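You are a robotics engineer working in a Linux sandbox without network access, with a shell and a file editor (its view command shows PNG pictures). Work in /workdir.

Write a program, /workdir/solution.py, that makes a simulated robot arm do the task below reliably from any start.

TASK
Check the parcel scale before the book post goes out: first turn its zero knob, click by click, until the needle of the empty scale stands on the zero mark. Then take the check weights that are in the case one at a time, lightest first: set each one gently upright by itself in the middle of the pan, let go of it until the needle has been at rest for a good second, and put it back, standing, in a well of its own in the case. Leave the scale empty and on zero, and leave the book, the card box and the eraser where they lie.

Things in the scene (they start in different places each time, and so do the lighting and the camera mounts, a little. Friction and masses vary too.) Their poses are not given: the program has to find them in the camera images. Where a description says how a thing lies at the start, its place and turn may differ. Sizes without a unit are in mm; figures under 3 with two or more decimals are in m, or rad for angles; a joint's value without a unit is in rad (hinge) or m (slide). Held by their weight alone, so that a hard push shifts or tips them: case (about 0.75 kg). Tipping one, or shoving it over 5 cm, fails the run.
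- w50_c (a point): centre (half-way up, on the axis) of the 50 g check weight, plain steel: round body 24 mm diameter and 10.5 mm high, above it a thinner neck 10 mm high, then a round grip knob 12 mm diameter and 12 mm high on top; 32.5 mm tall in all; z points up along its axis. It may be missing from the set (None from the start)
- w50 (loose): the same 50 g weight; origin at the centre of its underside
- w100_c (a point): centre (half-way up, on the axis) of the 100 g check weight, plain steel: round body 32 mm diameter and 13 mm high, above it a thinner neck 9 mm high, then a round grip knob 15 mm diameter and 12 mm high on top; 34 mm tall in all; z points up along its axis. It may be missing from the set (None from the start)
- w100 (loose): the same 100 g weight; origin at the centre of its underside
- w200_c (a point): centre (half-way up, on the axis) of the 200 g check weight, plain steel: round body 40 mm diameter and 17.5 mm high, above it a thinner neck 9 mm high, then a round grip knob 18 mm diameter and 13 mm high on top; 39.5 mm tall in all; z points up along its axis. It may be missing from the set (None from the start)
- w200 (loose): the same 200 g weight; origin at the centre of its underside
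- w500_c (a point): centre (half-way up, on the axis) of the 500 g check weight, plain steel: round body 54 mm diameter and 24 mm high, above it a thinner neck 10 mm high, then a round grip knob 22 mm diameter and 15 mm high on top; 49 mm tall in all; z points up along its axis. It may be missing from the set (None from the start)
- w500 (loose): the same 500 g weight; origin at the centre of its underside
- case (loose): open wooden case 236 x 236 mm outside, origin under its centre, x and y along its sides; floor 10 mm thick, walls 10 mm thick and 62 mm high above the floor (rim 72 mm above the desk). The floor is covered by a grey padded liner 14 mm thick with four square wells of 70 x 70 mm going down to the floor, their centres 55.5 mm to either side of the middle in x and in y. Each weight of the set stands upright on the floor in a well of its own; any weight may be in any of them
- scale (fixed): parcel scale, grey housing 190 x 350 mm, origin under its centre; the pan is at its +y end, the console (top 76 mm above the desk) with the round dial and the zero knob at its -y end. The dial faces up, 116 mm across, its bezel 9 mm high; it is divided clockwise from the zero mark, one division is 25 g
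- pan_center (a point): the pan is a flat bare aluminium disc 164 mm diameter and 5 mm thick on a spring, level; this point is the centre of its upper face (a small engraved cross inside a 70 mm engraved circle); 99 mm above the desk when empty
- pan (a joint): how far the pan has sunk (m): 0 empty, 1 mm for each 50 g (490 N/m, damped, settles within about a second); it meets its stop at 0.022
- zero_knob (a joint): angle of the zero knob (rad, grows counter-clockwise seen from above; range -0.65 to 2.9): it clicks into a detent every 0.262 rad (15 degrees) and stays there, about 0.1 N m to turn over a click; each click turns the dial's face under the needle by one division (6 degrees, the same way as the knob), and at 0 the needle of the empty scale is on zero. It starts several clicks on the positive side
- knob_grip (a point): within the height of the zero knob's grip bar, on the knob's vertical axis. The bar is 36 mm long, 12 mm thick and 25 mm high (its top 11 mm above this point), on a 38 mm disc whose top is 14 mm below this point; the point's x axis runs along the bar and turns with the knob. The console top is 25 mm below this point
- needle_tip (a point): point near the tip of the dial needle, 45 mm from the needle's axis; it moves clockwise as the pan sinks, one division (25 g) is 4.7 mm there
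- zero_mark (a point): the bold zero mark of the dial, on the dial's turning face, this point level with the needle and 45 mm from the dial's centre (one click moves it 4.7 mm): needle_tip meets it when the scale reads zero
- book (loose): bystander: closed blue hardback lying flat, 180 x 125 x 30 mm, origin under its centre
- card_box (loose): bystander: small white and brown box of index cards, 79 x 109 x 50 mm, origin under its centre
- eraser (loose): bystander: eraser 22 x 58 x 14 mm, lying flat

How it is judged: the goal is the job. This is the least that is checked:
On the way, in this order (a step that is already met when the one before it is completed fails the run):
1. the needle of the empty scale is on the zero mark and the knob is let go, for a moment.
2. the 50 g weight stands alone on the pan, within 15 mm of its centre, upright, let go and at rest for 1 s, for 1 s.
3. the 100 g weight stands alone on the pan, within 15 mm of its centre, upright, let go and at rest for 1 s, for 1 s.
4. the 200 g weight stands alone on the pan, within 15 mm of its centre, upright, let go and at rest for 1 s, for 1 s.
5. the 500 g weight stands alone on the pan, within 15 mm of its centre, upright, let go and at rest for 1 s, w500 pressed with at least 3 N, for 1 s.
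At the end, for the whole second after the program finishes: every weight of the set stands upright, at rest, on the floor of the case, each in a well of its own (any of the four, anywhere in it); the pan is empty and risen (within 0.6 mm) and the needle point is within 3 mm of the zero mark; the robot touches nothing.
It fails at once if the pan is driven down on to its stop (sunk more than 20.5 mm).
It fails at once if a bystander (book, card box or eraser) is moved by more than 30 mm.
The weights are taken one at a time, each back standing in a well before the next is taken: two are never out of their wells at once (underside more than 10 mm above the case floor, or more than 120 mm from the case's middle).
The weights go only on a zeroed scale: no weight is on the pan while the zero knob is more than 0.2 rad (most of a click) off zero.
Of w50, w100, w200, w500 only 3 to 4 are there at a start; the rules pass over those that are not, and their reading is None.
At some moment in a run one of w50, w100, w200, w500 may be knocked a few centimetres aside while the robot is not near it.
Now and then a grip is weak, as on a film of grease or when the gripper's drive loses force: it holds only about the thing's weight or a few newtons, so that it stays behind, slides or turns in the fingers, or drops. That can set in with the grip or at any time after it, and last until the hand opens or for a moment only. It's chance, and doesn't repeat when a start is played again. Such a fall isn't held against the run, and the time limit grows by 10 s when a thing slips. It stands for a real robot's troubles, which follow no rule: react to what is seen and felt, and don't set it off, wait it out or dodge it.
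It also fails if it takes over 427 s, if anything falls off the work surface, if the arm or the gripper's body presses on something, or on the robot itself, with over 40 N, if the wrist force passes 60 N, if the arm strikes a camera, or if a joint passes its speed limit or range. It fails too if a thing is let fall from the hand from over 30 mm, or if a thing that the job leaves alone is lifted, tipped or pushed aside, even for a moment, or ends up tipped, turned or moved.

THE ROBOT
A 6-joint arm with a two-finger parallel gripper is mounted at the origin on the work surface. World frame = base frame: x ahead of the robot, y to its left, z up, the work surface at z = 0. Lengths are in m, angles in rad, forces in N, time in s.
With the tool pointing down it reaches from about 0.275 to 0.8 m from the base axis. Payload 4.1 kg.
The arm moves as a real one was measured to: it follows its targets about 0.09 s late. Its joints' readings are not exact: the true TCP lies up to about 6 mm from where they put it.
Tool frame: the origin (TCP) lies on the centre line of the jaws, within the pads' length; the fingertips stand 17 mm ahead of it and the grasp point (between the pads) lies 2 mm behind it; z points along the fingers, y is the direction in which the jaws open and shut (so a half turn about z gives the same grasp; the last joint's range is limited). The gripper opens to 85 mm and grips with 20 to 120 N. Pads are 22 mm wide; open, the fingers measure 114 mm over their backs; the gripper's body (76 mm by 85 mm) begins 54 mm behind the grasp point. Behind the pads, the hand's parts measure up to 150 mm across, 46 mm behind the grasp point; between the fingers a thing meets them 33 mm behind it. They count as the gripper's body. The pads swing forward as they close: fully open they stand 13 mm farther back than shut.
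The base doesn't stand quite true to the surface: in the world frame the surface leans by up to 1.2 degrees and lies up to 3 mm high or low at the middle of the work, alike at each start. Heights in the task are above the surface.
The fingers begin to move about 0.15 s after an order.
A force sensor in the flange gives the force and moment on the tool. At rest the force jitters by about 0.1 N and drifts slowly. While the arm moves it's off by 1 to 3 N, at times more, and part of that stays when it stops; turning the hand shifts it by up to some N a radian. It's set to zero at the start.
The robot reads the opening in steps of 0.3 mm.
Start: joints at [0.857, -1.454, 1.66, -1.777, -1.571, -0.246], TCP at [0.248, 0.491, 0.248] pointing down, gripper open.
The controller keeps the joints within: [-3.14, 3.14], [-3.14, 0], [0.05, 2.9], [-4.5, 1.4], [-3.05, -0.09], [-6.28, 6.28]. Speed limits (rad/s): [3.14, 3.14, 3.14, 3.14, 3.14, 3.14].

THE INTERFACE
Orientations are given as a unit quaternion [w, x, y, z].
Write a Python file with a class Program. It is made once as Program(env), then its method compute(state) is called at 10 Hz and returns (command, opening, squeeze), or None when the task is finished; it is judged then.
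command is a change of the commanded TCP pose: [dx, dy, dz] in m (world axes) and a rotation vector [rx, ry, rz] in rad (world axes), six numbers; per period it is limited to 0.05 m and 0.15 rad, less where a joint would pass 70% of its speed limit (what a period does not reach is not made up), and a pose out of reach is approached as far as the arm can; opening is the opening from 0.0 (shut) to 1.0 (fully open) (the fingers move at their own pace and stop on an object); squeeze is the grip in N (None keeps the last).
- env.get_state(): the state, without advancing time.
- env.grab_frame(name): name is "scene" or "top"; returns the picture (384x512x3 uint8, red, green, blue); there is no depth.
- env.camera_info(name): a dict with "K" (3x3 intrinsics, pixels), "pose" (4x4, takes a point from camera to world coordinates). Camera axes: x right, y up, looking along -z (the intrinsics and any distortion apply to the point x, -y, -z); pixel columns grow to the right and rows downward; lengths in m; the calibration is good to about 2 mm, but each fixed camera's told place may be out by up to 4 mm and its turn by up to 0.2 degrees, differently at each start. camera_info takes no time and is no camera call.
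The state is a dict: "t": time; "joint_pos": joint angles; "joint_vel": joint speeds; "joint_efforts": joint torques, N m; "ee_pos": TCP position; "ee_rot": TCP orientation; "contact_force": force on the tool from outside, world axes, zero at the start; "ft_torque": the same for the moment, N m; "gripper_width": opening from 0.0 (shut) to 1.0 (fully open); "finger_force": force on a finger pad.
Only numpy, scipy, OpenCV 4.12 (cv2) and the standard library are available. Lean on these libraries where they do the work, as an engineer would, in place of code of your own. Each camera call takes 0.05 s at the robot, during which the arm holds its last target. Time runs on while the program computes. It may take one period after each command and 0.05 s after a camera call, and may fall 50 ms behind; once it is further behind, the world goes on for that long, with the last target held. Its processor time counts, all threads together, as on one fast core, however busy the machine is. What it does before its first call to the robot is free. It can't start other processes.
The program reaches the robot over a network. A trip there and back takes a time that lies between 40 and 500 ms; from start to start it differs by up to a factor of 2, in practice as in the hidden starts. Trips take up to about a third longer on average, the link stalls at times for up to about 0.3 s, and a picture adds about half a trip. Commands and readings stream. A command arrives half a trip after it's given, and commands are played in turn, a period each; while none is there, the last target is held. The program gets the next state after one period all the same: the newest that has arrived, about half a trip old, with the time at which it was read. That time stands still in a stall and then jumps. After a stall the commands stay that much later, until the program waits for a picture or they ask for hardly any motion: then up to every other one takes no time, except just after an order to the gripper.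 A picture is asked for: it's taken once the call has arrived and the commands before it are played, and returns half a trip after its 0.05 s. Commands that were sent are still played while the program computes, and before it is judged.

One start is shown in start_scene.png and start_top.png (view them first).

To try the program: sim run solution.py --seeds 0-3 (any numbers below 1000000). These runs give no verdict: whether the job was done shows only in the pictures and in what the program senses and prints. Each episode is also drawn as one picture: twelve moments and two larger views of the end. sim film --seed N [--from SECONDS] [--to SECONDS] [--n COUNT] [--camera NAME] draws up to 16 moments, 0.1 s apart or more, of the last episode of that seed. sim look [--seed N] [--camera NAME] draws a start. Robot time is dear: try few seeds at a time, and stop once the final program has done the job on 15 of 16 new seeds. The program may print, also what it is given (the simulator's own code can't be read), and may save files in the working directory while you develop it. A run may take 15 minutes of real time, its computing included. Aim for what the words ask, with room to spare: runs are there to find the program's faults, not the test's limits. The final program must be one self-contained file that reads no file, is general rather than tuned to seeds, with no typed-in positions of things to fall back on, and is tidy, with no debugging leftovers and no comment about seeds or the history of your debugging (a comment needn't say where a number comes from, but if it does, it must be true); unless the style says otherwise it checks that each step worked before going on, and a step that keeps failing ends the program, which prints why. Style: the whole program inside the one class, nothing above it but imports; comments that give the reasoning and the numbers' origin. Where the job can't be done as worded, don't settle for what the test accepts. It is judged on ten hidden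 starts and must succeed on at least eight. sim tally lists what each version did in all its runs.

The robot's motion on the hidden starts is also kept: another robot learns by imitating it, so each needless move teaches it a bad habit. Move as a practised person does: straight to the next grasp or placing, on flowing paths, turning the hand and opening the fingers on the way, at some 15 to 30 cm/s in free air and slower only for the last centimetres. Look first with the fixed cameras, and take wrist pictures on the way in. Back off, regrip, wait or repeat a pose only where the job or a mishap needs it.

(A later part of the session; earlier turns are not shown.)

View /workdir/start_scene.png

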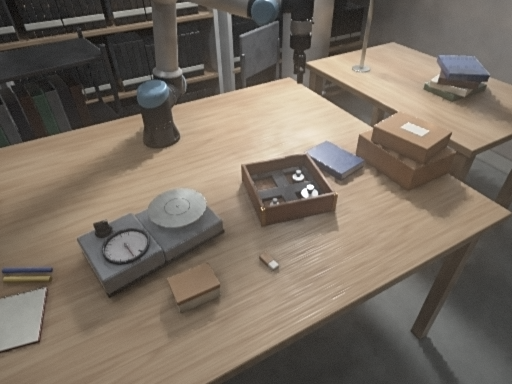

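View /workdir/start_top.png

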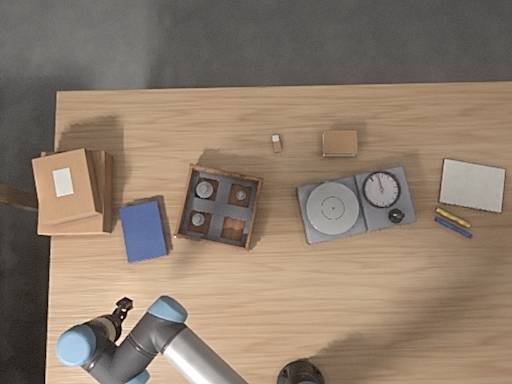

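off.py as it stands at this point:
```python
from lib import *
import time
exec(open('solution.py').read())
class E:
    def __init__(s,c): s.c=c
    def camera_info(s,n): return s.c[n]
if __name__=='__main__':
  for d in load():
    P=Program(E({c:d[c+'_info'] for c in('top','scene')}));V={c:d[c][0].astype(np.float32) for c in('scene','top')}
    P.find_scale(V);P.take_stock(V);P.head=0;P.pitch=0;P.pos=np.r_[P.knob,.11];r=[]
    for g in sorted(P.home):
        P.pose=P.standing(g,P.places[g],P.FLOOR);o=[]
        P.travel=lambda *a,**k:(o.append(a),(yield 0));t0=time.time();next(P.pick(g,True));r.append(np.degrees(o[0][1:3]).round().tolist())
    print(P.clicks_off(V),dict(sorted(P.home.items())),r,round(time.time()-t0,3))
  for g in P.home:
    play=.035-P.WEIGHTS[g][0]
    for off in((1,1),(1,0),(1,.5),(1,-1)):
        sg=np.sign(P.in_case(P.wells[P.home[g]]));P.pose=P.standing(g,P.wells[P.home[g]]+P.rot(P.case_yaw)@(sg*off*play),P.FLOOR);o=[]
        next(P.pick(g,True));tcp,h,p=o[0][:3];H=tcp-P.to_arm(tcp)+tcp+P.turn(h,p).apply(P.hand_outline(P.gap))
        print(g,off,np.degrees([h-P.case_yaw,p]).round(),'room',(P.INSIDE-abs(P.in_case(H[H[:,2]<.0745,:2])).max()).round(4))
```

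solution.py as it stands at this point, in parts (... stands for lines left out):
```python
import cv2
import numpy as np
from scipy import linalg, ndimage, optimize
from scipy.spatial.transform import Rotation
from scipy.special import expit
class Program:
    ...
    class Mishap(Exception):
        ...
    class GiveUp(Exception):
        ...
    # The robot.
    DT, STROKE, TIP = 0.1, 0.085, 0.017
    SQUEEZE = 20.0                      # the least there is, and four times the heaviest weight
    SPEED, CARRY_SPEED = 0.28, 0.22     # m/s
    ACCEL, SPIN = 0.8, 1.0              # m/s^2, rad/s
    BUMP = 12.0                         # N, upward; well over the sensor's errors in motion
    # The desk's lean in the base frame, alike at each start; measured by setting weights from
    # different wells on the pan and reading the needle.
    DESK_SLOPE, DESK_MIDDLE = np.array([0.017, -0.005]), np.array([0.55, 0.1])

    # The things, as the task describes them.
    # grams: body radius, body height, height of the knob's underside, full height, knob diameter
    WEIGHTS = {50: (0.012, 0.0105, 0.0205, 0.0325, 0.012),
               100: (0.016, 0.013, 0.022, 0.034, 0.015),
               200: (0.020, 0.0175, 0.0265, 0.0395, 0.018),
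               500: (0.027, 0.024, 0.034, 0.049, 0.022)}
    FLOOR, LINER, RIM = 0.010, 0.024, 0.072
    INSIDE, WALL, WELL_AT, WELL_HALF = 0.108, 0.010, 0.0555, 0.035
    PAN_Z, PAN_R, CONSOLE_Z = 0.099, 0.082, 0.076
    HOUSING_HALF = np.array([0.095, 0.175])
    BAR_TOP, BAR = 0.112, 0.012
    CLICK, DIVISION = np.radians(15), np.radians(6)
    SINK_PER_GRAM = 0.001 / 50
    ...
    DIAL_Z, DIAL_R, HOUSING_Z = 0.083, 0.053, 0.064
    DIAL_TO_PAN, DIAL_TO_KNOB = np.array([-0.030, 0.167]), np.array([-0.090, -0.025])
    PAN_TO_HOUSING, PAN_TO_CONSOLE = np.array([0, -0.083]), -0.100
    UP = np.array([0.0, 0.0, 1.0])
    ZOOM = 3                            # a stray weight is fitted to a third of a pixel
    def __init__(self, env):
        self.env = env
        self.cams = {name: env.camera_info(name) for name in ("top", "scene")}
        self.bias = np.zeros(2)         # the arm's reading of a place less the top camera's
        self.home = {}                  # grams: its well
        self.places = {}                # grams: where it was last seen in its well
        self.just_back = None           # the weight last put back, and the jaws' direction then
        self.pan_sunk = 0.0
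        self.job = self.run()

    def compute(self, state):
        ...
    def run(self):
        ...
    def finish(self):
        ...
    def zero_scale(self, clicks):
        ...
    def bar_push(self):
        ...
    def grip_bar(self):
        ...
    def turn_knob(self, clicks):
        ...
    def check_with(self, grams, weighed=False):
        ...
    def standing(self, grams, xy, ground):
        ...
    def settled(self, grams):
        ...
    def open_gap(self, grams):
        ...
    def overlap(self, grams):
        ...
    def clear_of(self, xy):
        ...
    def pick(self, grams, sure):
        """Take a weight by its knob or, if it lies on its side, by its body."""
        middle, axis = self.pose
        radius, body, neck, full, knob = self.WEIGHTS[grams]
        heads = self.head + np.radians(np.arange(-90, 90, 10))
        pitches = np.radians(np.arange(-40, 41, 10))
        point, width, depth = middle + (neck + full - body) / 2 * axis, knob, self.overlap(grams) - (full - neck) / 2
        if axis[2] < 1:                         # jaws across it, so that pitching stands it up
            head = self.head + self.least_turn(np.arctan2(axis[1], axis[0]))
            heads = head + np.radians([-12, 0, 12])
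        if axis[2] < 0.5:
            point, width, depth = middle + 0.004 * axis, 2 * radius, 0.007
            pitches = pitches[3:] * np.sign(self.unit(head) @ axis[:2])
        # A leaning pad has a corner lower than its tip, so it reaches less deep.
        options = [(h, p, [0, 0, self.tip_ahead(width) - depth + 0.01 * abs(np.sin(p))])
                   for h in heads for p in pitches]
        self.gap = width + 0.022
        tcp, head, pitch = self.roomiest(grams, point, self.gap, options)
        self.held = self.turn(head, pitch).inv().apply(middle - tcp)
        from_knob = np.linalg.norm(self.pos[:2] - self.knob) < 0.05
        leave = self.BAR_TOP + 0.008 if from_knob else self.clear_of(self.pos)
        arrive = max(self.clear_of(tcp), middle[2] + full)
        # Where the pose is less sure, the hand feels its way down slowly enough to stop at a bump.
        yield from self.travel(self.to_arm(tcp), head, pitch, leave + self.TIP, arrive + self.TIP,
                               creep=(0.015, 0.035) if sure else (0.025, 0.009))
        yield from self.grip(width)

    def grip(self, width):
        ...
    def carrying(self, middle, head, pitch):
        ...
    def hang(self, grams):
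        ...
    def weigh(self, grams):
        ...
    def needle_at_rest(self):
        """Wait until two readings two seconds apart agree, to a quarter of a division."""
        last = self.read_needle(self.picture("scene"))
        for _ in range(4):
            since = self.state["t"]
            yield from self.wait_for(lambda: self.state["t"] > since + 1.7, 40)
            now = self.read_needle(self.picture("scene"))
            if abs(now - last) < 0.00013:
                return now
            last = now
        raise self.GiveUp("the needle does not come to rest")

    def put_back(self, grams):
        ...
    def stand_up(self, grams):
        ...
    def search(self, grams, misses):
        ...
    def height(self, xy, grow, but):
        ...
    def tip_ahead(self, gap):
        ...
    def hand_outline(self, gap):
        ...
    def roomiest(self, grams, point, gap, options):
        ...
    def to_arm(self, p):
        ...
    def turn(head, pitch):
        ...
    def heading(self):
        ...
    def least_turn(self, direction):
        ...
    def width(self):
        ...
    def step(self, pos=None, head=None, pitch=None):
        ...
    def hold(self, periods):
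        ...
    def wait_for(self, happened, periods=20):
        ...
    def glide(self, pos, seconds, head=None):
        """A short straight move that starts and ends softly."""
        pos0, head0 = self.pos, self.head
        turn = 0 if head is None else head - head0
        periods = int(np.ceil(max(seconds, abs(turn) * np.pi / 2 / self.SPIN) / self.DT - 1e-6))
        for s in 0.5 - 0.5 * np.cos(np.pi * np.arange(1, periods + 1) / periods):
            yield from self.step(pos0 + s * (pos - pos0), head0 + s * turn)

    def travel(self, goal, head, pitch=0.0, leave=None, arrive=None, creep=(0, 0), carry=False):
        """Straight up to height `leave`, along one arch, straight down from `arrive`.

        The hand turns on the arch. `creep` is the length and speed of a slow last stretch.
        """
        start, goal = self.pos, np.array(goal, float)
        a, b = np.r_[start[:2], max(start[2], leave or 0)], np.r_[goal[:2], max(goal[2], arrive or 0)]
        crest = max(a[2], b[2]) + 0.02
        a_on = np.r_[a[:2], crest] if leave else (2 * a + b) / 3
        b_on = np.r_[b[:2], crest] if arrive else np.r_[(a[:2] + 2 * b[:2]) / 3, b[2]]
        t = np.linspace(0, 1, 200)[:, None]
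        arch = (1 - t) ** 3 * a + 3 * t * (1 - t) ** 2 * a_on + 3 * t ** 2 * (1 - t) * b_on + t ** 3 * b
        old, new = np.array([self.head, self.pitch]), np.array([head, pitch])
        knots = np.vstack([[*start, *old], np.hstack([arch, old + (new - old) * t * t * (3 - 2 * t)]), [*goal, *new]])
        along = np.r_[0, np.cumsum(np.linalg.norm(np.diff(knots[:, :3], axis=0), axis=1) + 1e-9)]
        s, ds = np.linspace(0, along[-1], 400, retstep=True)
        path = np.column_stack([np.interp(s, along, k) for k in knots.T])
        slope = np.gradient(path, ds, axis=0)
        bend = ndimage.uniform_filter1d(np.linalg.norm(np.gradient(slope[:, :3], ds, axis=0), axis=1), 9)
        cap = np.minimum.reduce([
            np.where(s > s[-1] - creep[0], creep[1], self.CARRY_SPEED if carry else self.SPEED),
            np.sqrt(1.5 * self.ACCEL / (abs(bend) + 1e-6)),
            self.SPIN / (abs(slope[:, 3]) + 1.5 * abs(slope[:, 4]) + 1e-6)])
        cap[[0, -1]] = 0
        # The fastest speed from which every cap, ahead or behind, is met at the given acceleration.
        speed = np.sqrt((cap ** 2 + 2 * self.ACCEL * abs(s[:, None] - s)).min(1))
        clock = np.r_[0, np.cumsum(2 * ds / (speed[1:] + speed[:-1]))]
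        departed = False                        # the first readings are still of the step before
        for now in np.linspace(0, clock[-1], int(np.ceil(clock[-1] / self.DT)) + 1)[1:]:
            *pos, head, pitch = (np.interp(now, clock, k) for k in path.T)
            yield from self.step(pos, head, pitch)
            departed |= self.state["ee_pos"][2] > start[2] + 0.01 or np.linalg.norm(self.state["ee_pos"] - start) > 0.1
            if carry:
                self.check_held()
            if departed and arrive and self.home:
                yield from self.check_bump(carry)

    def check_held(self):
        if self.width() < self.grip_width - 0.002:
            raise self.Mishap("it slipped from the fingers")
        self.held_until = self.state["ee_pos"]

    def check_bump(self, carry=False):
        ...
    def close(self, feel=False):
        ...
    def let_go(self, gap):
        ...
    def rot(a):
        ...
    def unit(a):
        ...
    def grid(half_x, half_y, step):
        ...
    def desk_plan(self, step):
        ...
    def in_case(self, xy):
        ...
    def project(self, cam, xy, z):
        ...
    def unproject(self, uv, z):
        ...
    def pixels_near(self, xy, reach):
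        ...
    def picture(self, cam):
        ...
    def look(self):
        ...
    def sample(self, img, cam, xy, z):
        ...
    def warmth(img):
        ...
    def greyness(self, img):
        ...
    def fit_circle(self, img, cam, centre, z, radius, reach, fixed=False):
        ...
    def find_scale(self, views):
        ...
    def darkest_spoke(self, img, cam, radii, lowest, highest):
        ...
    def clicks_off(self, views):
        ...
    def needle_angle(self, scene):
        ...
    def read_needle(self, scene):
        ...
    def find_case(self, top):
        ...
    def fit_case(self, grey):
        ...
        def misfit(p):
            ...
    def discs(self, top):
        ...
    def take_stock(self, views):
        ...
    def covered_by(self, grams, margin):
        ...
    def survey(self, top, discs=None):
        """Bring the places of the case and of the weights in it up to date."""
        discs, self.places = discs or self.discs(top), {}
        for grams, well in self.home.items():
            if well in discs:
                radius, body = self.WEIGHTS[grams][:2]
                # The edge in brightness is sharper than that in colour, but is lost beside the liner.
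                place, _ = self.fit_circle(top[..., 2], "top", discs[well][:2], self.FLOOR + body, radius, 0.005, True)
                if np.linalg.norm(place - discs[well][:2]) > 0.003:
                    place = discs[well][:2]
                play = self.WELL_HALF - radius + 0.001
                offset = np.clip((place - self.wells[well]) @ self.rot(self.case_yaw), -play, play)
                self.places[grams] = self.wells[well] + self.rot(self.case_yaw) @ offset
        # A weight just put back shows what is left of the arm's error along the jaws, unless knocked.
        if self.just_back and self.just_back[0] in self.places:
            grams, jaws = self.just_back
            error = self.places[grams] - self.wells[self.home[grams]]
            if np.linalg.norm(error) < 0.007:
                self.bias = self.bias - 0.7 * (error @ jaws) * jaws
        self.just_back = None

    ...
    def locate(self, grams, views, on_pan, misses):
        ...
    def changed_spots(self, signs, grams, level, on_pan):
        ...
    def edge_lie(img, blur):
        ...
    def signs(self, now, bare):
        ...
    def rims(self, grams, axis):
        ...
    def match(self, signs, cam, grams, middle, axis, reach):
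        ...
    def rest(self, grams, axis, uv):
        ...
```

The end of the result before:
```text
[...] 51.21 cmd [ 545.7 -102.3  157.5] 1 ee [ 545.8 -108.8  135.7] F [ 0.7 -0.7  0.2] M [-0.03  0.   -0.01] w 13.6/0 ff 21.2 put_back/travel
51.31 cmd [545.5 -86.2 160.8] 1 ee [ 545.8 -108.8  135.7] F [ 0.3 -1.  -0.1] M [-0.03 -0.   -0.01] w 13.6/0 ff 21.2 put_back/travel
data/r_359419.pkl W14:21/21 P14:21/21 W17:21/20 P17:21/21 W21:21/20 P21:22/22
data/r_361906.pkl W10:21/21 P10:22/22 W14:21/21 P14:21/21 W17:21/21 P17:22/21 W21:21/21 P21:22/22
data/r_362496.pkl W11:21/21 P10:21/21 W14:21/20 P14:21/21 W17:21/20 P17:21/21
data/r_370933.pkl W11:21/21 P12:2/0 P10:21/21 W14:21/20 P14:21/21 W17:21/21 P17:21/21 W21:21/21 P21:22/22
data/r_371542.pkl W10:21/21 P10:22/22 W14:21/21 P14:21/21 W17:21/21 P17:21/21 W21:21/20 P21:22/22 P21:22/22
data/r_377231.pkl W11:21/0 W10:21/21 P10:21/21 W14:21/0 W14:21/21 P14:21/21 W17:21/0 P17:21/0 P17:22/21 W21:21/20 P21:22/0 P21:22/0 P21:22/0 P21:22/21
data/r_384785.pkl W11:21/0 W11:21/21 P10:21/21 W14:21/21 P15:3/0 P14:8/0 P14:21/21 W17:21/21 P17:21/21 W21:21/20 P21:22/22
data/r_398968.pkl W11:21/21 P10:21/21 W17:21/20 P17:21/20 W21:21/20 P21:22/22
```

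```bash
cd /workdir; python3 - <<'E'
s=open('/workdir/solution.py').read()
def R(a,b):
    global s
    assert s.count(a)==1,a
    s=s.replace(a,b)
R("if np.linalg.norm(place - discs[well][:2]) > 0.003:","if np.linalg.norm(place - discs[well][:2]) > max(0.003, radius / 5):")
R("since + 1.7, 40","since + 1.9, 40")
R("creep=(0, 0), carry=False):","creep=(0, 0), feel=False, carry=False):")
R('''`creep` is the length and speed of a slow last stretch.
''','''`creep` is the length and speed of a slow last stretch.
        With `feel` a bump ends the move; with `carry`, so does the loss of the weight.
''')
R("if departed and arrive and self.home:","if departed and (feel or carry):")
R("creep=(0.015, 0.035) if sure else (0.025, 0.009))","creep=(0.015, 0.035) if sure else (0.025, 0.009), feel=True)")
R('''        self.pan_sunk = 0.0
        self.job''','''        self.pan_sunk = 0.0             # by the needle's last reading
        self.pose = None                # of the weight being worked with; None if it must be sought
        self.held = None                # its middle in the tool frame
        self.grip_width = None          # the opening read when it was gripped
        self.gripped_at = None          # the TCP's place then,
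        self.held_until = None          # and when it was last felt in the fingers
        self.job''')
R('''    # different wells on the pan and reading the needle.
''','''    # different wells on the pan and reading the needle. Its height in the middle is taken as 0.
''')
open('/workdir/solution.py','w').write(s)
E
python3 off.py | head -3; awk 'length>120' solution.py; cat solution.py devtail.py > dev.py; sim run dev.py --seeds 100-103 2>&1 | cut -c1-200
```

```text
8 {50: 3, 100: 1, 200: 2, 500: 0} [[0.0, 0.0], [0.0, 0.0], [0.0, 0.0], [0.0, 0.0]] 0.02
7 {50: 1, 100: 0, 200: 3, 500: 2} [[0.0, 0.0], [0.0, 0.0], [0.0, 0.0], [0.0, 0.0]] 0.02
4 {50: 2, 100: 1, 200: 0, 500: 3} [[0.0, 0.0], [0.0, 0.0], [0.0, 0.0], [0.0, 0.0]] 0.02
        quarter = np.vstack([np.c_[np.minimum(side, 0.0135), back, z], np.c_[side, np.full_like(z, gap / 2 + 0.008), z]])
seed 100: ran (79.18 s, 0.17 s of it while the program computed)
  peaks (forces smoothed over 0.04 s; joint_speed as a share of its limit): {'wrist_N': 16.16, 'joint_speed': 0.26}
  printed:
    data/r_387918.pkl
      t=11.1 {50: [0.2, 1.3], 100: [-5.5, -8.1], 200: [-2.1, -3.5], 500: [6.8, 3.0]} case [596.  196.4] bias [2.4 0.5] head -12 pitch 0
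      t=23.1 {100: [-4.9, -8.5], 200: [-2.1, -4.0], 500: [6.5, 3.3]} case [596.  196.5] bias [2.4 0.5] head -12 pitch 0
    The 50 g weight reads 50 g.
    The 100 g weight: it slipped from the fingers.
    The 100 g weight: it slipped from the fingers.
      t=43.2 {50: [-0.0, -4.0], 200: [-2.1, -4.2], 500: [6.6, 3.2]} case [596.  196.5] bias [2.9 3.1] head -12 pitch 0
    The 100 g weight reads 104 g.
      t=57.4 {50: [-0.2, -4.1], 100: [-1.2, 0.1], 500: [6.4, 3.3]} case [596.  196.4] bias [3.  3.2] head -12 pitch 0
    The 200 g weight reads 206 g.
      t=71.4 {50: [-0.4, -4.0], 100: [-1.4, 0.0], 200: [-0.3, 0.2]} case [596.3 196.5] bias [2.9 3.1] head -12 pitch 0
    The 500 g weight reads 500 g.
      t=77.6 {50: [-0.7, -3.8], 100: [-1.5, 0.0], 200: [-0.2, 0.3], 500: [0.4, 0.6]} case [596.1 196.4] bias [2.8 2.7] head -12 pitch 0
    Done: the weights are in their wells and the empty scale is on zero.
seed 101: ran (76.85 s, 0.35 s of it while the program computed)
  peaks (forces smoothed over 0.04 s; joint_speed as a share of its limit): {'wrist_N': 25.21, 'joint_speed': 0.38}
  printed:
    data/r_377258.pkl
      t=12.8 {50: [4.5, -7.3], 100: [-1.0, -7.4], 200: [-1.3, -1.8], 500: [-3.1, -1.9]} case [582.4 268.2] bias [-0.5 -5.7] head 2 pitch 0
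      t=25.2 {100: [-0.9, -7.3], 200: [-1.2, -1.8], 500: [-2.8, -1.8]} case [582.4 268.2] bias [-0.5 -5.7] head 2 pitch 0
    The 50 g weight reads 52 g.
      t=39.9 {50: [-25.6, -19.2], 200: [-1.4, -1.8], 500: [-3.1, -1.7]} case [582.6 268.2] bias [-0.5 -5.7] head 52 pitch 0
    The 100 g weight reads 106 g.
      t=54.3 {50: [-25.6, -18.8], 100: [-0.7, 0.5], 500: [-3.2, -1.6]} case [582.6 268.2] bias [-0.  -6.1] head 52 pitch 0
    The 200 g weight reads 215 g.
      t=68.9 {50: [-25.6, -18.7], 100: [-0.5, 0.6], 200: [-0.6, 0.8]} case [582.5 268.1] bias [ 0.5 -6.5] head 52 pitch 0
    The 500 g weight reads 519 g.
      t=75.3 {50: [-25.6, -18.7], 100: [-0.4, 0.4], 200: [-0.6, 0.7], 500: [0.1, 0.1]} case [582.5 268.1] bias [ 0.5 -6.5] head 52 pitch 0
    Done: the weights are in their wells and the empty scale is on zero.
seed 102: ran (74.89 s, 3.61 s of it while the program computed)
  peaks (forces smoothed over 0.04 s; joint_speed as a share of its limit): {'wrist_N': 32.53, 'joint_speed': 0.32}
  printed:
    data/r_369857.pkl
      t=12.1 {50: [4.8, -2.3], 100: [17.6, 20.1], 500: [5.3, -2.1]} case [484.6 193.3] bias [-3.7 -8.4] head -6 pitch 0
      t=24.0 {100: [17.6, 19.9], 500: [5.3, -2.2]} case [484.6 193.3] bias [-3.7 -8.4] head -6 pitch 0
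    The 50 g weight reads 52 g.
      t=39.5 {50: [-0.4, -2.6], 500: [5.4, -2.6]} case [484.7 193.5] bias [-3.6 -6.6] head -86 pitch 0
    The 100 g weight reads 106 g.
    The 500 g weight: it slipped from the fingers.
      t=49.9 {50: [-0.6, -2.4], 100: [-4.4, 2.2], 500: [-6.1, -7.1]} case [484.9 193.5] bias [-0.6 -6.3] head -86 pitch 0
      t=49.9 located False (array([425. , 129.3,  23. ]), array([0., 0., 1.]))
      t=67.1 {50: [-0.2, -2.5], 100: [-4.5, 2.1]} case [484.8 193.4] bias [-0.6 -6.3] head -86 pitch 0
    The 500 g weight reads 510 g.
      t=73.3 {50: [-0.1, -2.6], 100: [-4.4, 2.2], 500: [0.2, -0.9]} case [484.8 193.4] bias [-0.7 -6.3] head -86 pitch 0
    Done: the weights are in their wells and the empty scale is on zero.
seed 103: ran (81.58 s, 0.24 s of it while the program computed)
  peaks (forces smoothed over 0.04 s; joint_speed as a share of its limit): {'wrist_N': 26.98, 'joint_speed': 0.26}
  printed:
    data/r_382301.pkl
      t=11.0 {50: [-2.7, -5.8], 100: [-1.4, 4.6], 200: [-1.6, 0.5], 500: [2.4, -0.9]} case [491.5 299.2] bias [  0.6 -14.1] head 8 pitch 0
    The 50 g weight: it slipped from the fingers.
      t=26.2 {100: [-1.2, 4.7], 200: [4.5, -15.3], 500: [2.6, -0.6]} case [491.5 298.7] bias [  0.6 -14.1] head 8 pitch 0
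    The 50 g weight reads 58 g.
      t=41.5 {50: [0.3, -3.4], 200: [4.5, -15.3], 500: [2.6, -0.7]} case [491.6 298.8] bias [  0.3 -11.8] head 8 pitch 0
    The 100 g weight reads 115 g.
      t=57.1 {50: [0.7, -3.1], 100: [0.3, -2.7], 500: [2.5, -0.8]} case [491.7 298.5] bias [ 0.  -9.9] head 8 pitch 0
    The 200 g weight reads 221 g.
      t=72.9 {50: [0.4, -3.0], 100: [0.3, -2.9], 200: [-0.6, 0.3]} case [491.7 298.4] bias [  0.  -10.2] head 8 pitch 0
    The 500 g weight reads 521 g.
      t=80.0 {50: [0.3, -3.1], 100: [0.1, -2.6], 200: [-0.7, 0.4], 500: [-0.5, -0.0]} case [491.8 298.5] bias [  0.  -10.2] head 8 pitch 0
    Done: the weights are in their wells and the empty scale is on zero.
seed 100 drawn, picture: /workdir/pics/film_48_100.png
seed 101 drawn, picture: /workdir/pics/film_48_101.png
seed 102 drawn, picture: /workdir/pics/film_48_102.png
seed 103 drawn, picture: /workdir/pics/film_48_103.png
4 run
```

```bash
cd /workdir; cat > chk.py <<'E'
from off import *
import sys
rows=[]
for n in sys.argv[1:]:
    d=pickle.load(open('data/r_%s.pkl'%n,'rb'));P=Program(E(d['cams']));R=d['rec'];f=lambda r:r[1].astype(np.float32)
    P.find_scale({r[0]:f(r) for r in R[:2]});top=f(R[-1]);sc=f(R[-2]);P.find_case(top);P.fit_case(P.greyness(top))
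    def crop(im,c,k):return cv2.warpAffine(im,np.array([[k,0,120-k*c[0]],[0,k,120-k*c[1]]],float),(240,240),flags=cv2.INTER_CUBIC)
    row=[rect(top,d['cams']['top'],P.case,P.case_yaw,.024,.1195,.1195,.001),crop(sc,P.project('scene',P.case,.04),2.8),rect(sc,d['cams']['scene'],P.dial['scene'],P.scale_yaw,.083,.05975,.05975,.0005)]
    pans=[]
    for a,b in zip(R[4:],R[5:]):
        if a[0]=='scene' and b[0]=='top' and a[3][2]<.155 and a[3][1]>-.2:
            s=P.read_needle(f(a));sh=P.dial['scene']-P.dial['top'];c=P.project('scene',P.pan+sh,.11);pans.append(crop(f(a),c,6))
    rows+=row+(pans+[row[0]*0]*4)[:4]
    # free time on the pan
    L=d['log'];t=np.array([l[0]['t'] for l in L]);free=np.array([l[0]['finger_force']<.3 and np.linalg.norm(l[0]['ee_pos'][:2]-P.pan)<.025 and l[0]['ee_pos'][2]<.152 for l in L])
    lab,k=ndimage.label(free);print(n,[round(float(np.ptp(t[lab==i])),1) for i in range(1,k+1)])
save('a',tile(rows,7))
E
python3 chk.py 387918 377258 369857 382301
```

View /workdir/pics/a.png

```text
387918 [3.4, 3.4, 3.5, 3.4]
377258 [3.3, 3.4, 3.3, 3.3]
369857 [3.4, 3.5, 3.5]
382301 [0.1, 3.4, 3.5, 3.4, 3.5]
```

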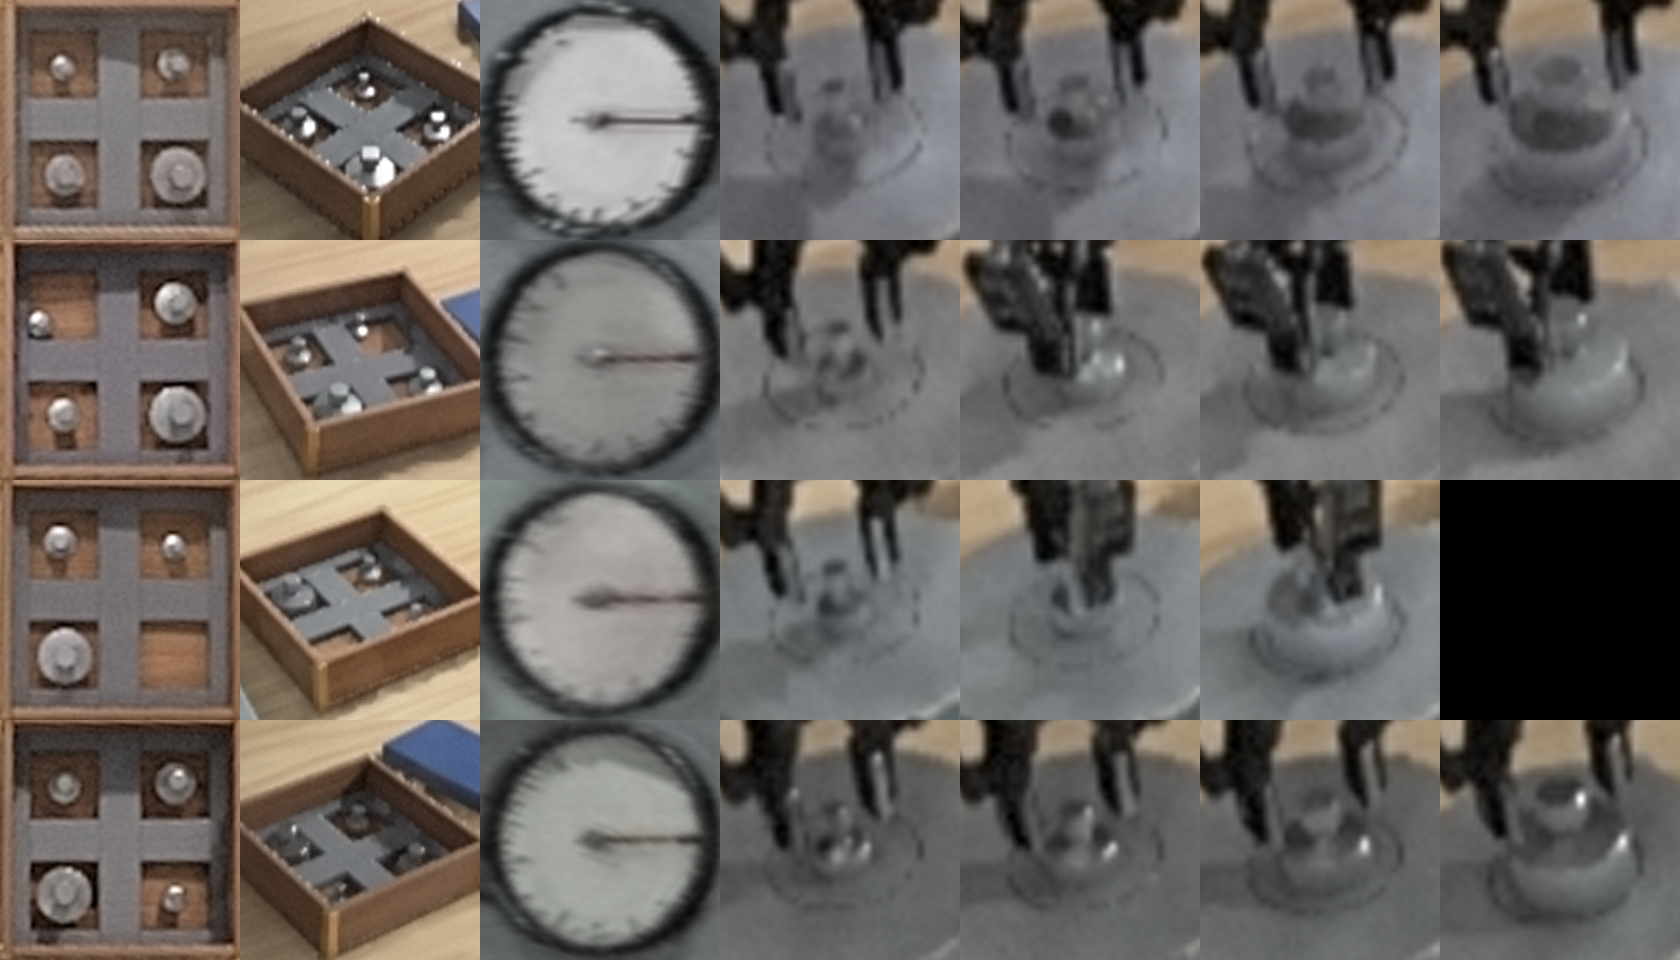

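```bash
cd /workdir; python3 - <<'E'
s=open('/workdir/solution.py').read()
a="        quarter = np.vstack([np.c_[np.minimum(side, 0.0135), back, z], np.c_[side, np.full_like(z, gap / 2 + 0.008), z]])\n"
assert a in s
s=s.replace(a,"""        quarter = np.vstack([np.c_[np.minimum(side, 0.0135), back, z],
                             np.c_[side, np.full_like(z, gap / 2 + 0.008), z]])
""")
open('/workdir/solution.py','w').write(s)
E
sed -n 55,385p solution.py
```

```text
    def __init__(self, env):
        self.env = env
        self.cams = {name: env.camera_info(name) for name in ("top", "scene")}
        self.bias = np.zeros(2)         # the arm's reading of a place less the top camera's
        self.home = {}                  # grams: its well
        self.places = {}                # grams: where it was last seen in its well
        self.just_back = None           # the weight last put back, and the jaws' direction then
        self.pan_sunk = 0.0             # by the needle's last reading
        self.pose = None                # of the weight being worked with; None if it must be sought
        self.held = None                # its middle in the tool frame
        self.grip_width = None          # the opening read when it was gripped
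        self.gripped_at = None          # the TCP's place then,
        self.held_until = None          # and when it was last felt in the fingers
        self.job = self.run()

    def compute(self, state):
        self.state = state
        try:
            return next(self.job, None)
        except self.GiveUp as why:
            print(f"Stopped: {why}.")
            return None

    # ------------------------------------------------------------------ the job

    def run(self):
        self.pos, self.head, self.pitch = np.array(self.state["ee_pos"], float), self.heading(), 0.0
        self.gap = self.STROKE
        views = self.look()
        self.find_scale(views)
        views = yield from self.zero_scale(self.clicks_off(views))
        self.take_stock(views)
        for grams in sorted(self.home):
            yield from self.check_with(grams)
        yield from self.finish()

    def finish(self):
        """Take the hand out of the cameras' way and see that all is as it should be left."""
        for _ in range(3):
            yield from self.travel([*self.pan, 0.16], self.head, leave=self.RIM + self.TIP)
            views = self.look()
            self.survey(views["top"])
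            stray = sorted(self.home.keys() - self.places.keys())
            if not stray:
                if self.clicks_off(views) or abs(self.read_needle(views["scene"])) > 0.0004:
                    raise self.GiveUp("the empty scale no longer reads zero")
                print("Done: the weights are in their wells and the empty scale is on zero.")
                return
            yield from self.check_with(stray[0], weighed=True)
        raise self.GiveUp("the weights do not stay in their wells")

    # ------------------------------------------------------------------ the zero knob

    def zero_scale(self, clicks):
        """Turn the knob back to zero and let go; returns the pictures that confirm it."""
        for attempt in range(4):
            head = self.head + self.least_turn(self.scale_yaw + clicks * self.CLICK)
            # The fingertips take 19 of the bar's 25 mm and stay 6 mm above its disc.
            goal = self.to_arm([*self.knob, self.BAR_TOP - 0.019 + self.TIP])
            self.gap = 0.048            # arm and camera may disagree by 15 mm either way
            if attempt == 0:
                yield from self.travel(goal, head, arrive=self.BAR_TOP + self.TIP + 0.015, creep=(0.015, 0.04))
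            else:
                yield from self.glide(goal, 0.5, head)
            yield from self.grip_bar()
            yield from self.turn_knob(clicks)
            yield from self.let_go(0.036)
            views = self.look()
            clicks = self.clicks_off(views)
            if clicks == 0:
                return views
            print(f"The dial is still {clicks} clicks off zero.")
        raise self.GiveUp("the scale cannot be brought to zero")

    def bar_push(self):
        """Where the TCP would stand if the bar did not bend the fingers, and the moment that does.

        The wrist moment is used, as it drifts far less than the force when the hand turns.
        The fingers were measured to give 0.19 mm per N m.
        """
        mx, my = (self.state["ft_torque"] - self.free_moment)[:2]
        push = np.array([-my, mx])
        return self.state["ee_pos"][:2] + 0.00019 * push, push

    def grip_bar(self):
        """Close slowly until one pad meets the fixed bar, centre the hand on it, then grip."""
        across = self.unit(self.head + np.pi / 2)
        self.free_moment = np.array(self.state["ft_torque"])
        self.gap, then = 0.032, None
        while self.gap > self.BAR - 0.006 and self.state["finger_force"] < 0.6 * self.SQUEEZE:
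            if self.state["t"] != then:         # nothing is felt while the link stalls
                self.gap -= 0.001
            then = self.state["t"]
            yield from self.step()
            place, push = self.bar_push()
            if abs(push @ across) > 0.6:        # N m; 2.5 N at the fingertips
                slack = np.sign(push @ across) * max(self.width() - self.BAR, 0) / 2
                shift = ((place - self.pos[:2]) @ across + slack) * across
                yield from self.glide(self.pos + [*shift, 0], 0.2)
                break
        yield from self.close()
        if abs(self.width() - self.BAR) > 0.005:
            yield from self.let_go(0.036)
            raise self.GiveUp("the fingers do not close on the zero knob's bar")

    def turn_knob(self, clicks):
        """Turn about the knob's true axis, which is found on the way.

        The gripped bar passes through the axis, so every reading gives one line through it. The
        lines' crossing also tells how arm and top camera disagree, which serves all later grasps.
        """
        start, head0, angle = self.pos[:2].copy(), self.head, abs(clicks) * self.CLICK
        # A weak pull to the place seen settles the direction that no line has fixed yet.
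        rows, values = [*(0.03 * np.eye(2))], [*(0.03 * (self.knob + self.bias))]
        done = 0.0
        while done < angle:
            if self.state["finger_force"] > 0.6 * self.SQUEEZE:     # a slack grip tells nothing
                rows.append(self.unit(self.heading() + np.pi / 2))
                values.append(rows[-1] @ self.bar_push()[0])
            axis = np.linalg.lstsq(np.array(rows), np.array(values), rcond=None)[0]
            # Slow over the first click, while the axis is unsure, and again into the last.
            rate = min(0.25 + 1.2 * done, 0.8, 0.2 + 2.5 * (angle - done))
            done = min(done + rate * self.DT, angle)
            head = head0 - np.sign(clicks) * done
            goal = axis + (start - axis) @ self.unit(head0) * self.unit(head)
            yield from self.step(self.pos + [*np.clip(goal - self.pos[:2], -0.0012, 0.0012), 0], head)
        if abs(clicks) >= 3:                    # fewer make too shallow a crossing
            self.bias = axis - self.knob

    # ------------------------------------------------------------------ the weights

    def check_with(self, grams, weighed=False):
        """Weigh one weight and put it back, fetching it from wherever it may fall on the way."""
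        self.pose = self.standing(grams, self.places[grams], self.FLOOR) if grams in self.places else None
        misses, sure = [], True
        for _ in range(8):
            self.gripped_at = None
            try:
                if self.pose is None:
                    self.pose, sure = (yield from self.search(grams, misses)), False
                    if self.settled(grams) and weighed:
                        return
                yield from self.pick(grams, sure)
                if self.pose[1][2] < 1:
                    yield from self.stand_up(grams)
                    continue
                if not weighed:
                    yield from self.weigh(grams)
                    weighed = True
                yield from self.put_back(grams)
                return
            except self.Mishap as what:
                print(f"The {grams} g weight: {what}.")
                if self.gripped_at is None and self.pose is not None:
                    misses.append(self.pose)
                # One that slid out as the hand began to rise still stands where it stood.
                stayed = (self.gripped_at is not None and self.pose[1][2] == 1 and self.gap == 0
                          and (abs(self.held_until - self.gripped_at) < [0.002, 0.002, 0.025]).all()
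                          and np.linalg.norm(self.state["ee_pos"][:2] - self.gripped_at[:2]) < 0.012)
                if not stayed:
                    self.pose = None
        raise self.GiveUp(f"the {grams} g weight fails again and again")

    def standing(self, grams, xy, ground):
        return np.r_[xy, ground + self.WEIGHTS[grams][1] / 2], self.UP

    def settled(self, grams):
        """Whether the weight was found standing in a well of its own, which is then its home."""
        middle, axis = self.pose
        well = int(np.linalg.norm(self.wells - middle[:2], axis=1).argmin())
        on_floor = abs(middle[2] - self.WEIGHTS[grams][1] / 2 - self.FLOOR) < 0.004
        shared = any(other != grams and w == well for other, w in self.home.items())
        if axis[2] == 1 and on_floor and not shared:
            self.home[grams] = well
            return True
        return False

    def open_gap(self, grams):
        return self.WEIGHTS[grams][4] + 0.022

    def overlap(self, grams):
        """How far the fingertips reach below a weight's top: all of its knob and 1 mm more."""
        return self.WEIGHTS[grams][3] - self.WEIGHTS[grams][2] + 0.001

    def clear_of(self, xy):
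        """The height from which something near xy may move sideways, over the pan or the case's rim.

        On the pan that is a knob's height, so that a weight that stays behind is not dragged over.
        """
        return self.PAN_Z + 0.016 if np.linalg.norm(xy[:2] - self.pan) < 0.17 else self.RIM + 0.002

    def pick(self, grams, sure):
        """Take a weight by its knob or, if it lies on its side, by its body."""
        middle, axis = self.pose
        radius, body, neck, full, knob = self.WEIGHTS[grams]
        heads = self.head + np.radians(np.arange(-90, 90, 10))
        pitches = np.radians(np.arange(-40, 41, 10))
        point, width, depth = middle + (neck + full - body) / 2 * axis, knob, self.overlap(grams) - (full - neck) / 2
        if axis[2] < 1:                         # jaws across it, so that pitching stands it up
            head = self.head + self.least_turn(np.arctan2(axis[1], axis[0]))
            heads = head + np.radians([-12, 0, 12])
        if axis[2] < 0.5:
            point, width, depth = middle + 0.004 * axis, 2 * radius, 0.007
            pitches = pitches[3:] * np.sign(self.unit(head) @ axis[:2])
        # A leaning pad has a corner lower than its tip, so it reaches less deep.
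        options = [(h, p, [0, 0, self.tip_ahead(width) - depth + 0.01 * abs(np.sin(p))])
                   for h in heads for p in pitches]
        self.gap = width + 0.022
        tcp, head, pitch = self.roomiest(grams, point, self.gap, options)
        self.held = self.turn(head, pitch).inv().apply(middle - tcp)
        from_knob = np.linalg.norm(self.pos[:2] - self.knob) < 0.05
        leave = self.BAR_TOP + 0.008 if from_knob else self.clear_of(self.pos)
        arrive = max(self.clear_of(tcp), middle[2] + full)
        # Where the pose is less sure, the hand feels its way down slowly enough to stop at a bump.
        yield from self.travel(self.to_arm(tcp), head, pitch, leave + self.TIP, arrive + self.TIP,
                               creep=(0.015, 0.035) if sure else (0.025, 0.009), feel=True)
        yield from self.grip(width)

    def grip(self, width):
        """Close on something `width` across, and close anew if the grip feels weak."""
        for _ in range(3):
            yield from self.close(feel=True)
            # The pads give about 1.3 mm under the squeeze; the knobs differ by 3 mm or more.
            fits = abs(self.width() + 0.001 - width) < 0.002 + 0.03 * width
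            if fits and self.state["finger_force"] > 0.6 * self.SQUEEZE:
                self.gripped_at = self.held_until = self.pos
                self.grip_width = self.width()
                return
            yield from self.let_go(width + 0.022)
            if not fits:
                raise self.Mishap("the fingers did not close on it as they should")
            yield from self.wait_for(lambda: self.width() > width + 0.005)
        raise self.Mishap("the grip stays weak")

    def carrying(self, middle, head, pitch):
        """The TCP's place that puts the held weight's middle there."""
        return self.to_arm(middle - self.turn(head, pitch).apply(self.held))

    def hang(self, grams):
        """How far the held, upright weight's underside is below the TCP."""
        return self.WEIGHTS[grams][1] / 2 - self.turn(self.head, self.pitch).apply(self.held)[2]

    def weigh(self, grams):
        """Lower the weight until the spring bears it, let go, watch the needle rest, take it again."""
        expected, hang = grams * self.SINK_PER_GRAM, self.hang(grams)
        touch = self.carrying(self.standing(grams, self.pan, self.PAN_Z)[0], self.head, self.pitch)
        # The needle tells how the weight really hangs. It is read at a depth at which even fingers
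        # that had lost the weight, and came down on its knob, would not drive the pan past 18 mm.
        first = min(expected + 0.0003, 0.018 - self.overlap(grams))
        yield from self.travel(touch - first * self.UP, self.head, self.pitch,
                               self.clear_of(self.pos) + hang, self.PAN_Z + 0.008 + hang,
                               creep=(0.011, 0.03), carry=True)
        while True:
            yield from self.hold(1)
            sunk = self.read_needle(self.picture("scene"))
            self.check_held()
            if sunk > 0.0004:
                break
            if self.pos[2] < touch[2] - 0.012:
                raise self.GiveUp("the needle does not answer to the weight")
            yield from self.glide(self.pos - 0.002 * self.UP, 0.2)
        early = self.pos[2] + sunk - touch[2]
        if not -0.0012 < expected - sunk < 0.0005:
            yield from self.glide(self.pos - (expected - sunk) * self.UP, 0.15 + abs(expected - sunk) / 0.02)
        self.gripped_at = None
        yield from self.let_go(self.open_gap(grams))
        # An early touch is the arm's own error up to 2.5 mm; the rest is a slide in the fingers.
        surface = touch[2] - hang + np.clip(early, -0.0025, 0.0025)
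        slid = self.pos[2] - (surface - expected) - hang
        if abs(slid) > 0.002:
            yield from self.glide(self.pos - slid * self.UP, 0.4)
        else:
            yield from self.hold(2)
        sunk = yield from self.needle_at_rest()
        if abs(sunk - expected) > 0.0003 + 0.25 * expected:
            raise self.Mishap("the needle does not show it on the pan")
        self.pose = self.standing(grams, self.pan, self.PAN_Z - sunk)
        self.held += self.turn(self.head, self.pitch).inv().apply((surface - sunk + hang - self.pos[2]) * self.UP)
        # The case is looked over while the fingers close: the last time the arm does not hide it.
        self.gap = 0.0
        yield from self.hold(2)
        self.survey(self.picture("top"))
        yield from self.grip(self.WEIGHTS[grams][4])
        print(f"The {grams} g weight reads {sunk / self.SINK_PER_GRAM:.0f} g.")

    def needle_at_rest(self):
        """Wait until two readings two seconds apart agree, to a quarter of a division."""
        last = self.read_needle(self.picture("scene"))
        for _ in range(4):
            since = self.state["t"]
            yield from self.wait_for(lambda: self.state["t"] > since + 1.9, 40)
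            now = self.read_needle(self.picture("scene"))
            if abs(now - last) < 0.00013:
                return now
            last = now
        raise self.GiveUp("the needle does not come to rest")

    def put_back(self, grams):
        """Stand the held weight in the middle of its well."""
        middle, _ = self.standing(grams, self.wells[self.home[grams]], self.FLOOR + 0.0008)
        options = [(self.head + a, self.pitch, self.held) for a in np.radians(np.arange(-90, 91, 10))]
        tcp, head, pitch = self.roomiest(grams, middle, self.open_gap(grams), options)
        goal, hang = self.to_arm(tcp), self.hang(grams)
        # Fingers that have lost the weight would come down hard on its knob, and the news takes
        # half a second. So they go no lower than that until it is known to be still in them.
        check = goal + (self.overlap(grams) - 0.002) * self.UP
        yield from self.travel(check, head, pitch, self.clear_of(self.pos) + hang, self.RIM + hang, carry=True)
        yield from self.wait_for(lambda: self.state["ee_pos"][2] < check[2] + 0.002
                                 or self.state["contact_force"][2] > self.BUMP)
        self.check_held()
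        yield from self.check_bump(carry=True)
        # The floor is hard. Opening by 0.6 mm about halves the grip, so that a weight that hangs
        # lower than thought slides back between the pads.
        self.gap = self.grip_width + 0.0006
        yield from self.glide(goal, 0.5)
        yield from self.let_go(self.open_gap(grams))
        self.just_back = grams, self.unit(head + np.pi / 2)

    def stand_up(self, grams):
        """Pitch a weight that lay or leant upright, or nearly, and set it on the yielding pan."""
        axis = self.turn(self.head, self.pitch).inv().apply(self.pose[1])
        tilt = np.arctan2(self.pose[1][:2] @ self.unit(self.head), self.pose[1][2])
        # Past 72 degrees the hand would meet the pan; from 35 degrees a weight still falls on its base.
        pitch = np.clip(self.pitch - tilt, *np.radians([-72, 72]))
        # The wrist goes over the console, where the hand points away from the forearm.
        back = self.scale_yaw - np.pi / 2
        head = back if pitch > 0 else back + np.pi
        head = (head + np.pi) % (2 * np.pi) - np.pi       # keeps the last joint in mid range
        lowest = self.rims(grams, self.turn(head, pitch).apply(axis))[..., 2].min()
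        press = min(grams * self.SINK_PER_GRAM + 0.002, 0.009)
        goal = self.carrying(np.r_[self.pan + 0.02 * self.unit(back), self.PAN_Z - press - lowest], head, pitch)
```

```bash
cd /workdir; python3 - <<'E'
s=open('/workdir/solution.py').read()
def R(a,b):
    global s
    assert s.count(a)==1,a
    s=s.replace(a,b)
R("if self.width() < self.grip_width - 0.002:","if self.width() < self.grip_width - 0.002 and self.state[\"finger_force\"] < 0.25 * self.SQUEEZE:")
R("misses, sure = [], True\n        for _ in range(8):","misses, sure = [], self.pose is not None\n        for _ in range(8):")
R("self.pose, sure = (yield from self.search(grams, misses)), False","self.pose = yield from self.search(grams, misses)")
R('''{what}.")
                if self.gripped_at''','''{what}.")
                sure = False
                if self.gripped_at''')
open('/workdir/solution.py','w').write(s)
E
sim run solution.py --seeds 200-203 2>&1 | grep -v reads; sim run solution.py --seeds 204-207 2>&1 | grep -v reads
```

```text
seed 200: ran (86.38 s, 0.28 s of it while the program computed)
  peaks (forces smoothed over 0.04 s; joint_speed as a share of its limit): {'wrist_N': 23.95, 'joint_speed': 0.26}
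  printed:
    The 200 g weight: it slipped from the fingers.
    Done: the weights are in their wells and the empty scale is on zero.
seed 201: ran (63.61 s, 0.27 s of it while the program computed)
  peaks (forces smoothed over 0.04 s; joint_speed as a share of its limit): {'wrist_N': 18.93, 'joint_speed': 0.3}
  printed:
    Done: the weights are in their wells and the empty scale is on zero.
seed 202: ran (59.46 s, 0.21 s of it while the program computed)
  peaks (forces smoothed over 0.04 s; joint_speed as a share of its limit): {'wrist_N': 17.83, 'joint_speed': 0.3}
  printed:
    Done: the weights are in their wells and the empty scale is on zero.
seed 203: ran (63.95 s, 0.2 s of it while the program computed)
  peaks (forces smoothed over 0.04 s; joint_speed as a share of its limit): {'wrist_N': 21.22, 'joint_speed': 0.34}
  printed:
    Done: the weights are in their wells and the empty scale is on zero.
seed 200 drawn, picture: /workdir/pics/film_52_200.png
seed 201 drawn, picture: /workdir/pics/film_52_201.png
seed 202 drawn, picture: /workdir/pics/film_52_202.png
seed 203 drawn, picture: /workdir/pics/film_52_203.png
4 run
seed 204: ran (70.03 s, 0.28 s of it while the program computed)
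  peaks (forces smoothed over 0.04 s; joint_speed as a share of its limit): {'wrist_N': 20.39, 'joint_speed': 0.26}
  printed:
    Done: the weights are in their wells and the empty scale is on zero.
seed 205: ran (60.61 s, 0.17 s of it while the program computed)
  peaks (forces smoothed over 0.04 s; joint_speed as a share of its limit): {'wrist_N': 19.3, 'joint_speed': 0.26}
  printed:
    The 50 g weight: it slipped from the fingers.
    Done: the weights are in their wells and the empty scale is on zero.
seed 206: ran (90.07 s, 0.45 s of it while the program computed)
  peaks (forces smoothed over 0.04 s; joint_speed as a share of its limit): {'wrist_N': 15.15, 'joint_speed': 0.29}
  printed:
    The 50 g weight: it slipped from the fingers.
    The 50 g weight: it slipped from the fingers.
    Done: the weights are in their wells and the empty scale is on zero.
seed 207: ran (67.18 s, 0.17 s of it while the program computed)
  peaks (forces smoothed over 0.04 s; joint_speed as a share of its limit): {'wrist_N': 19.31, 'joint_speed': 0.27}
  printed:
    The 50 g weight: it slipped from the fingers.
    Done: the weights are in their wells and the empty scale is on zero.
seed 204 drawn, picture: /workdir/pics/film_56_204.png
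seed 205 drawn, picture: /workdir/pics/film_56_205.png
seed 206 drawn, picture: /workdir/pics/film_56_206.png
seed 207 drawn, picture: /workdir/pics/film_56_207.png
4 run
```

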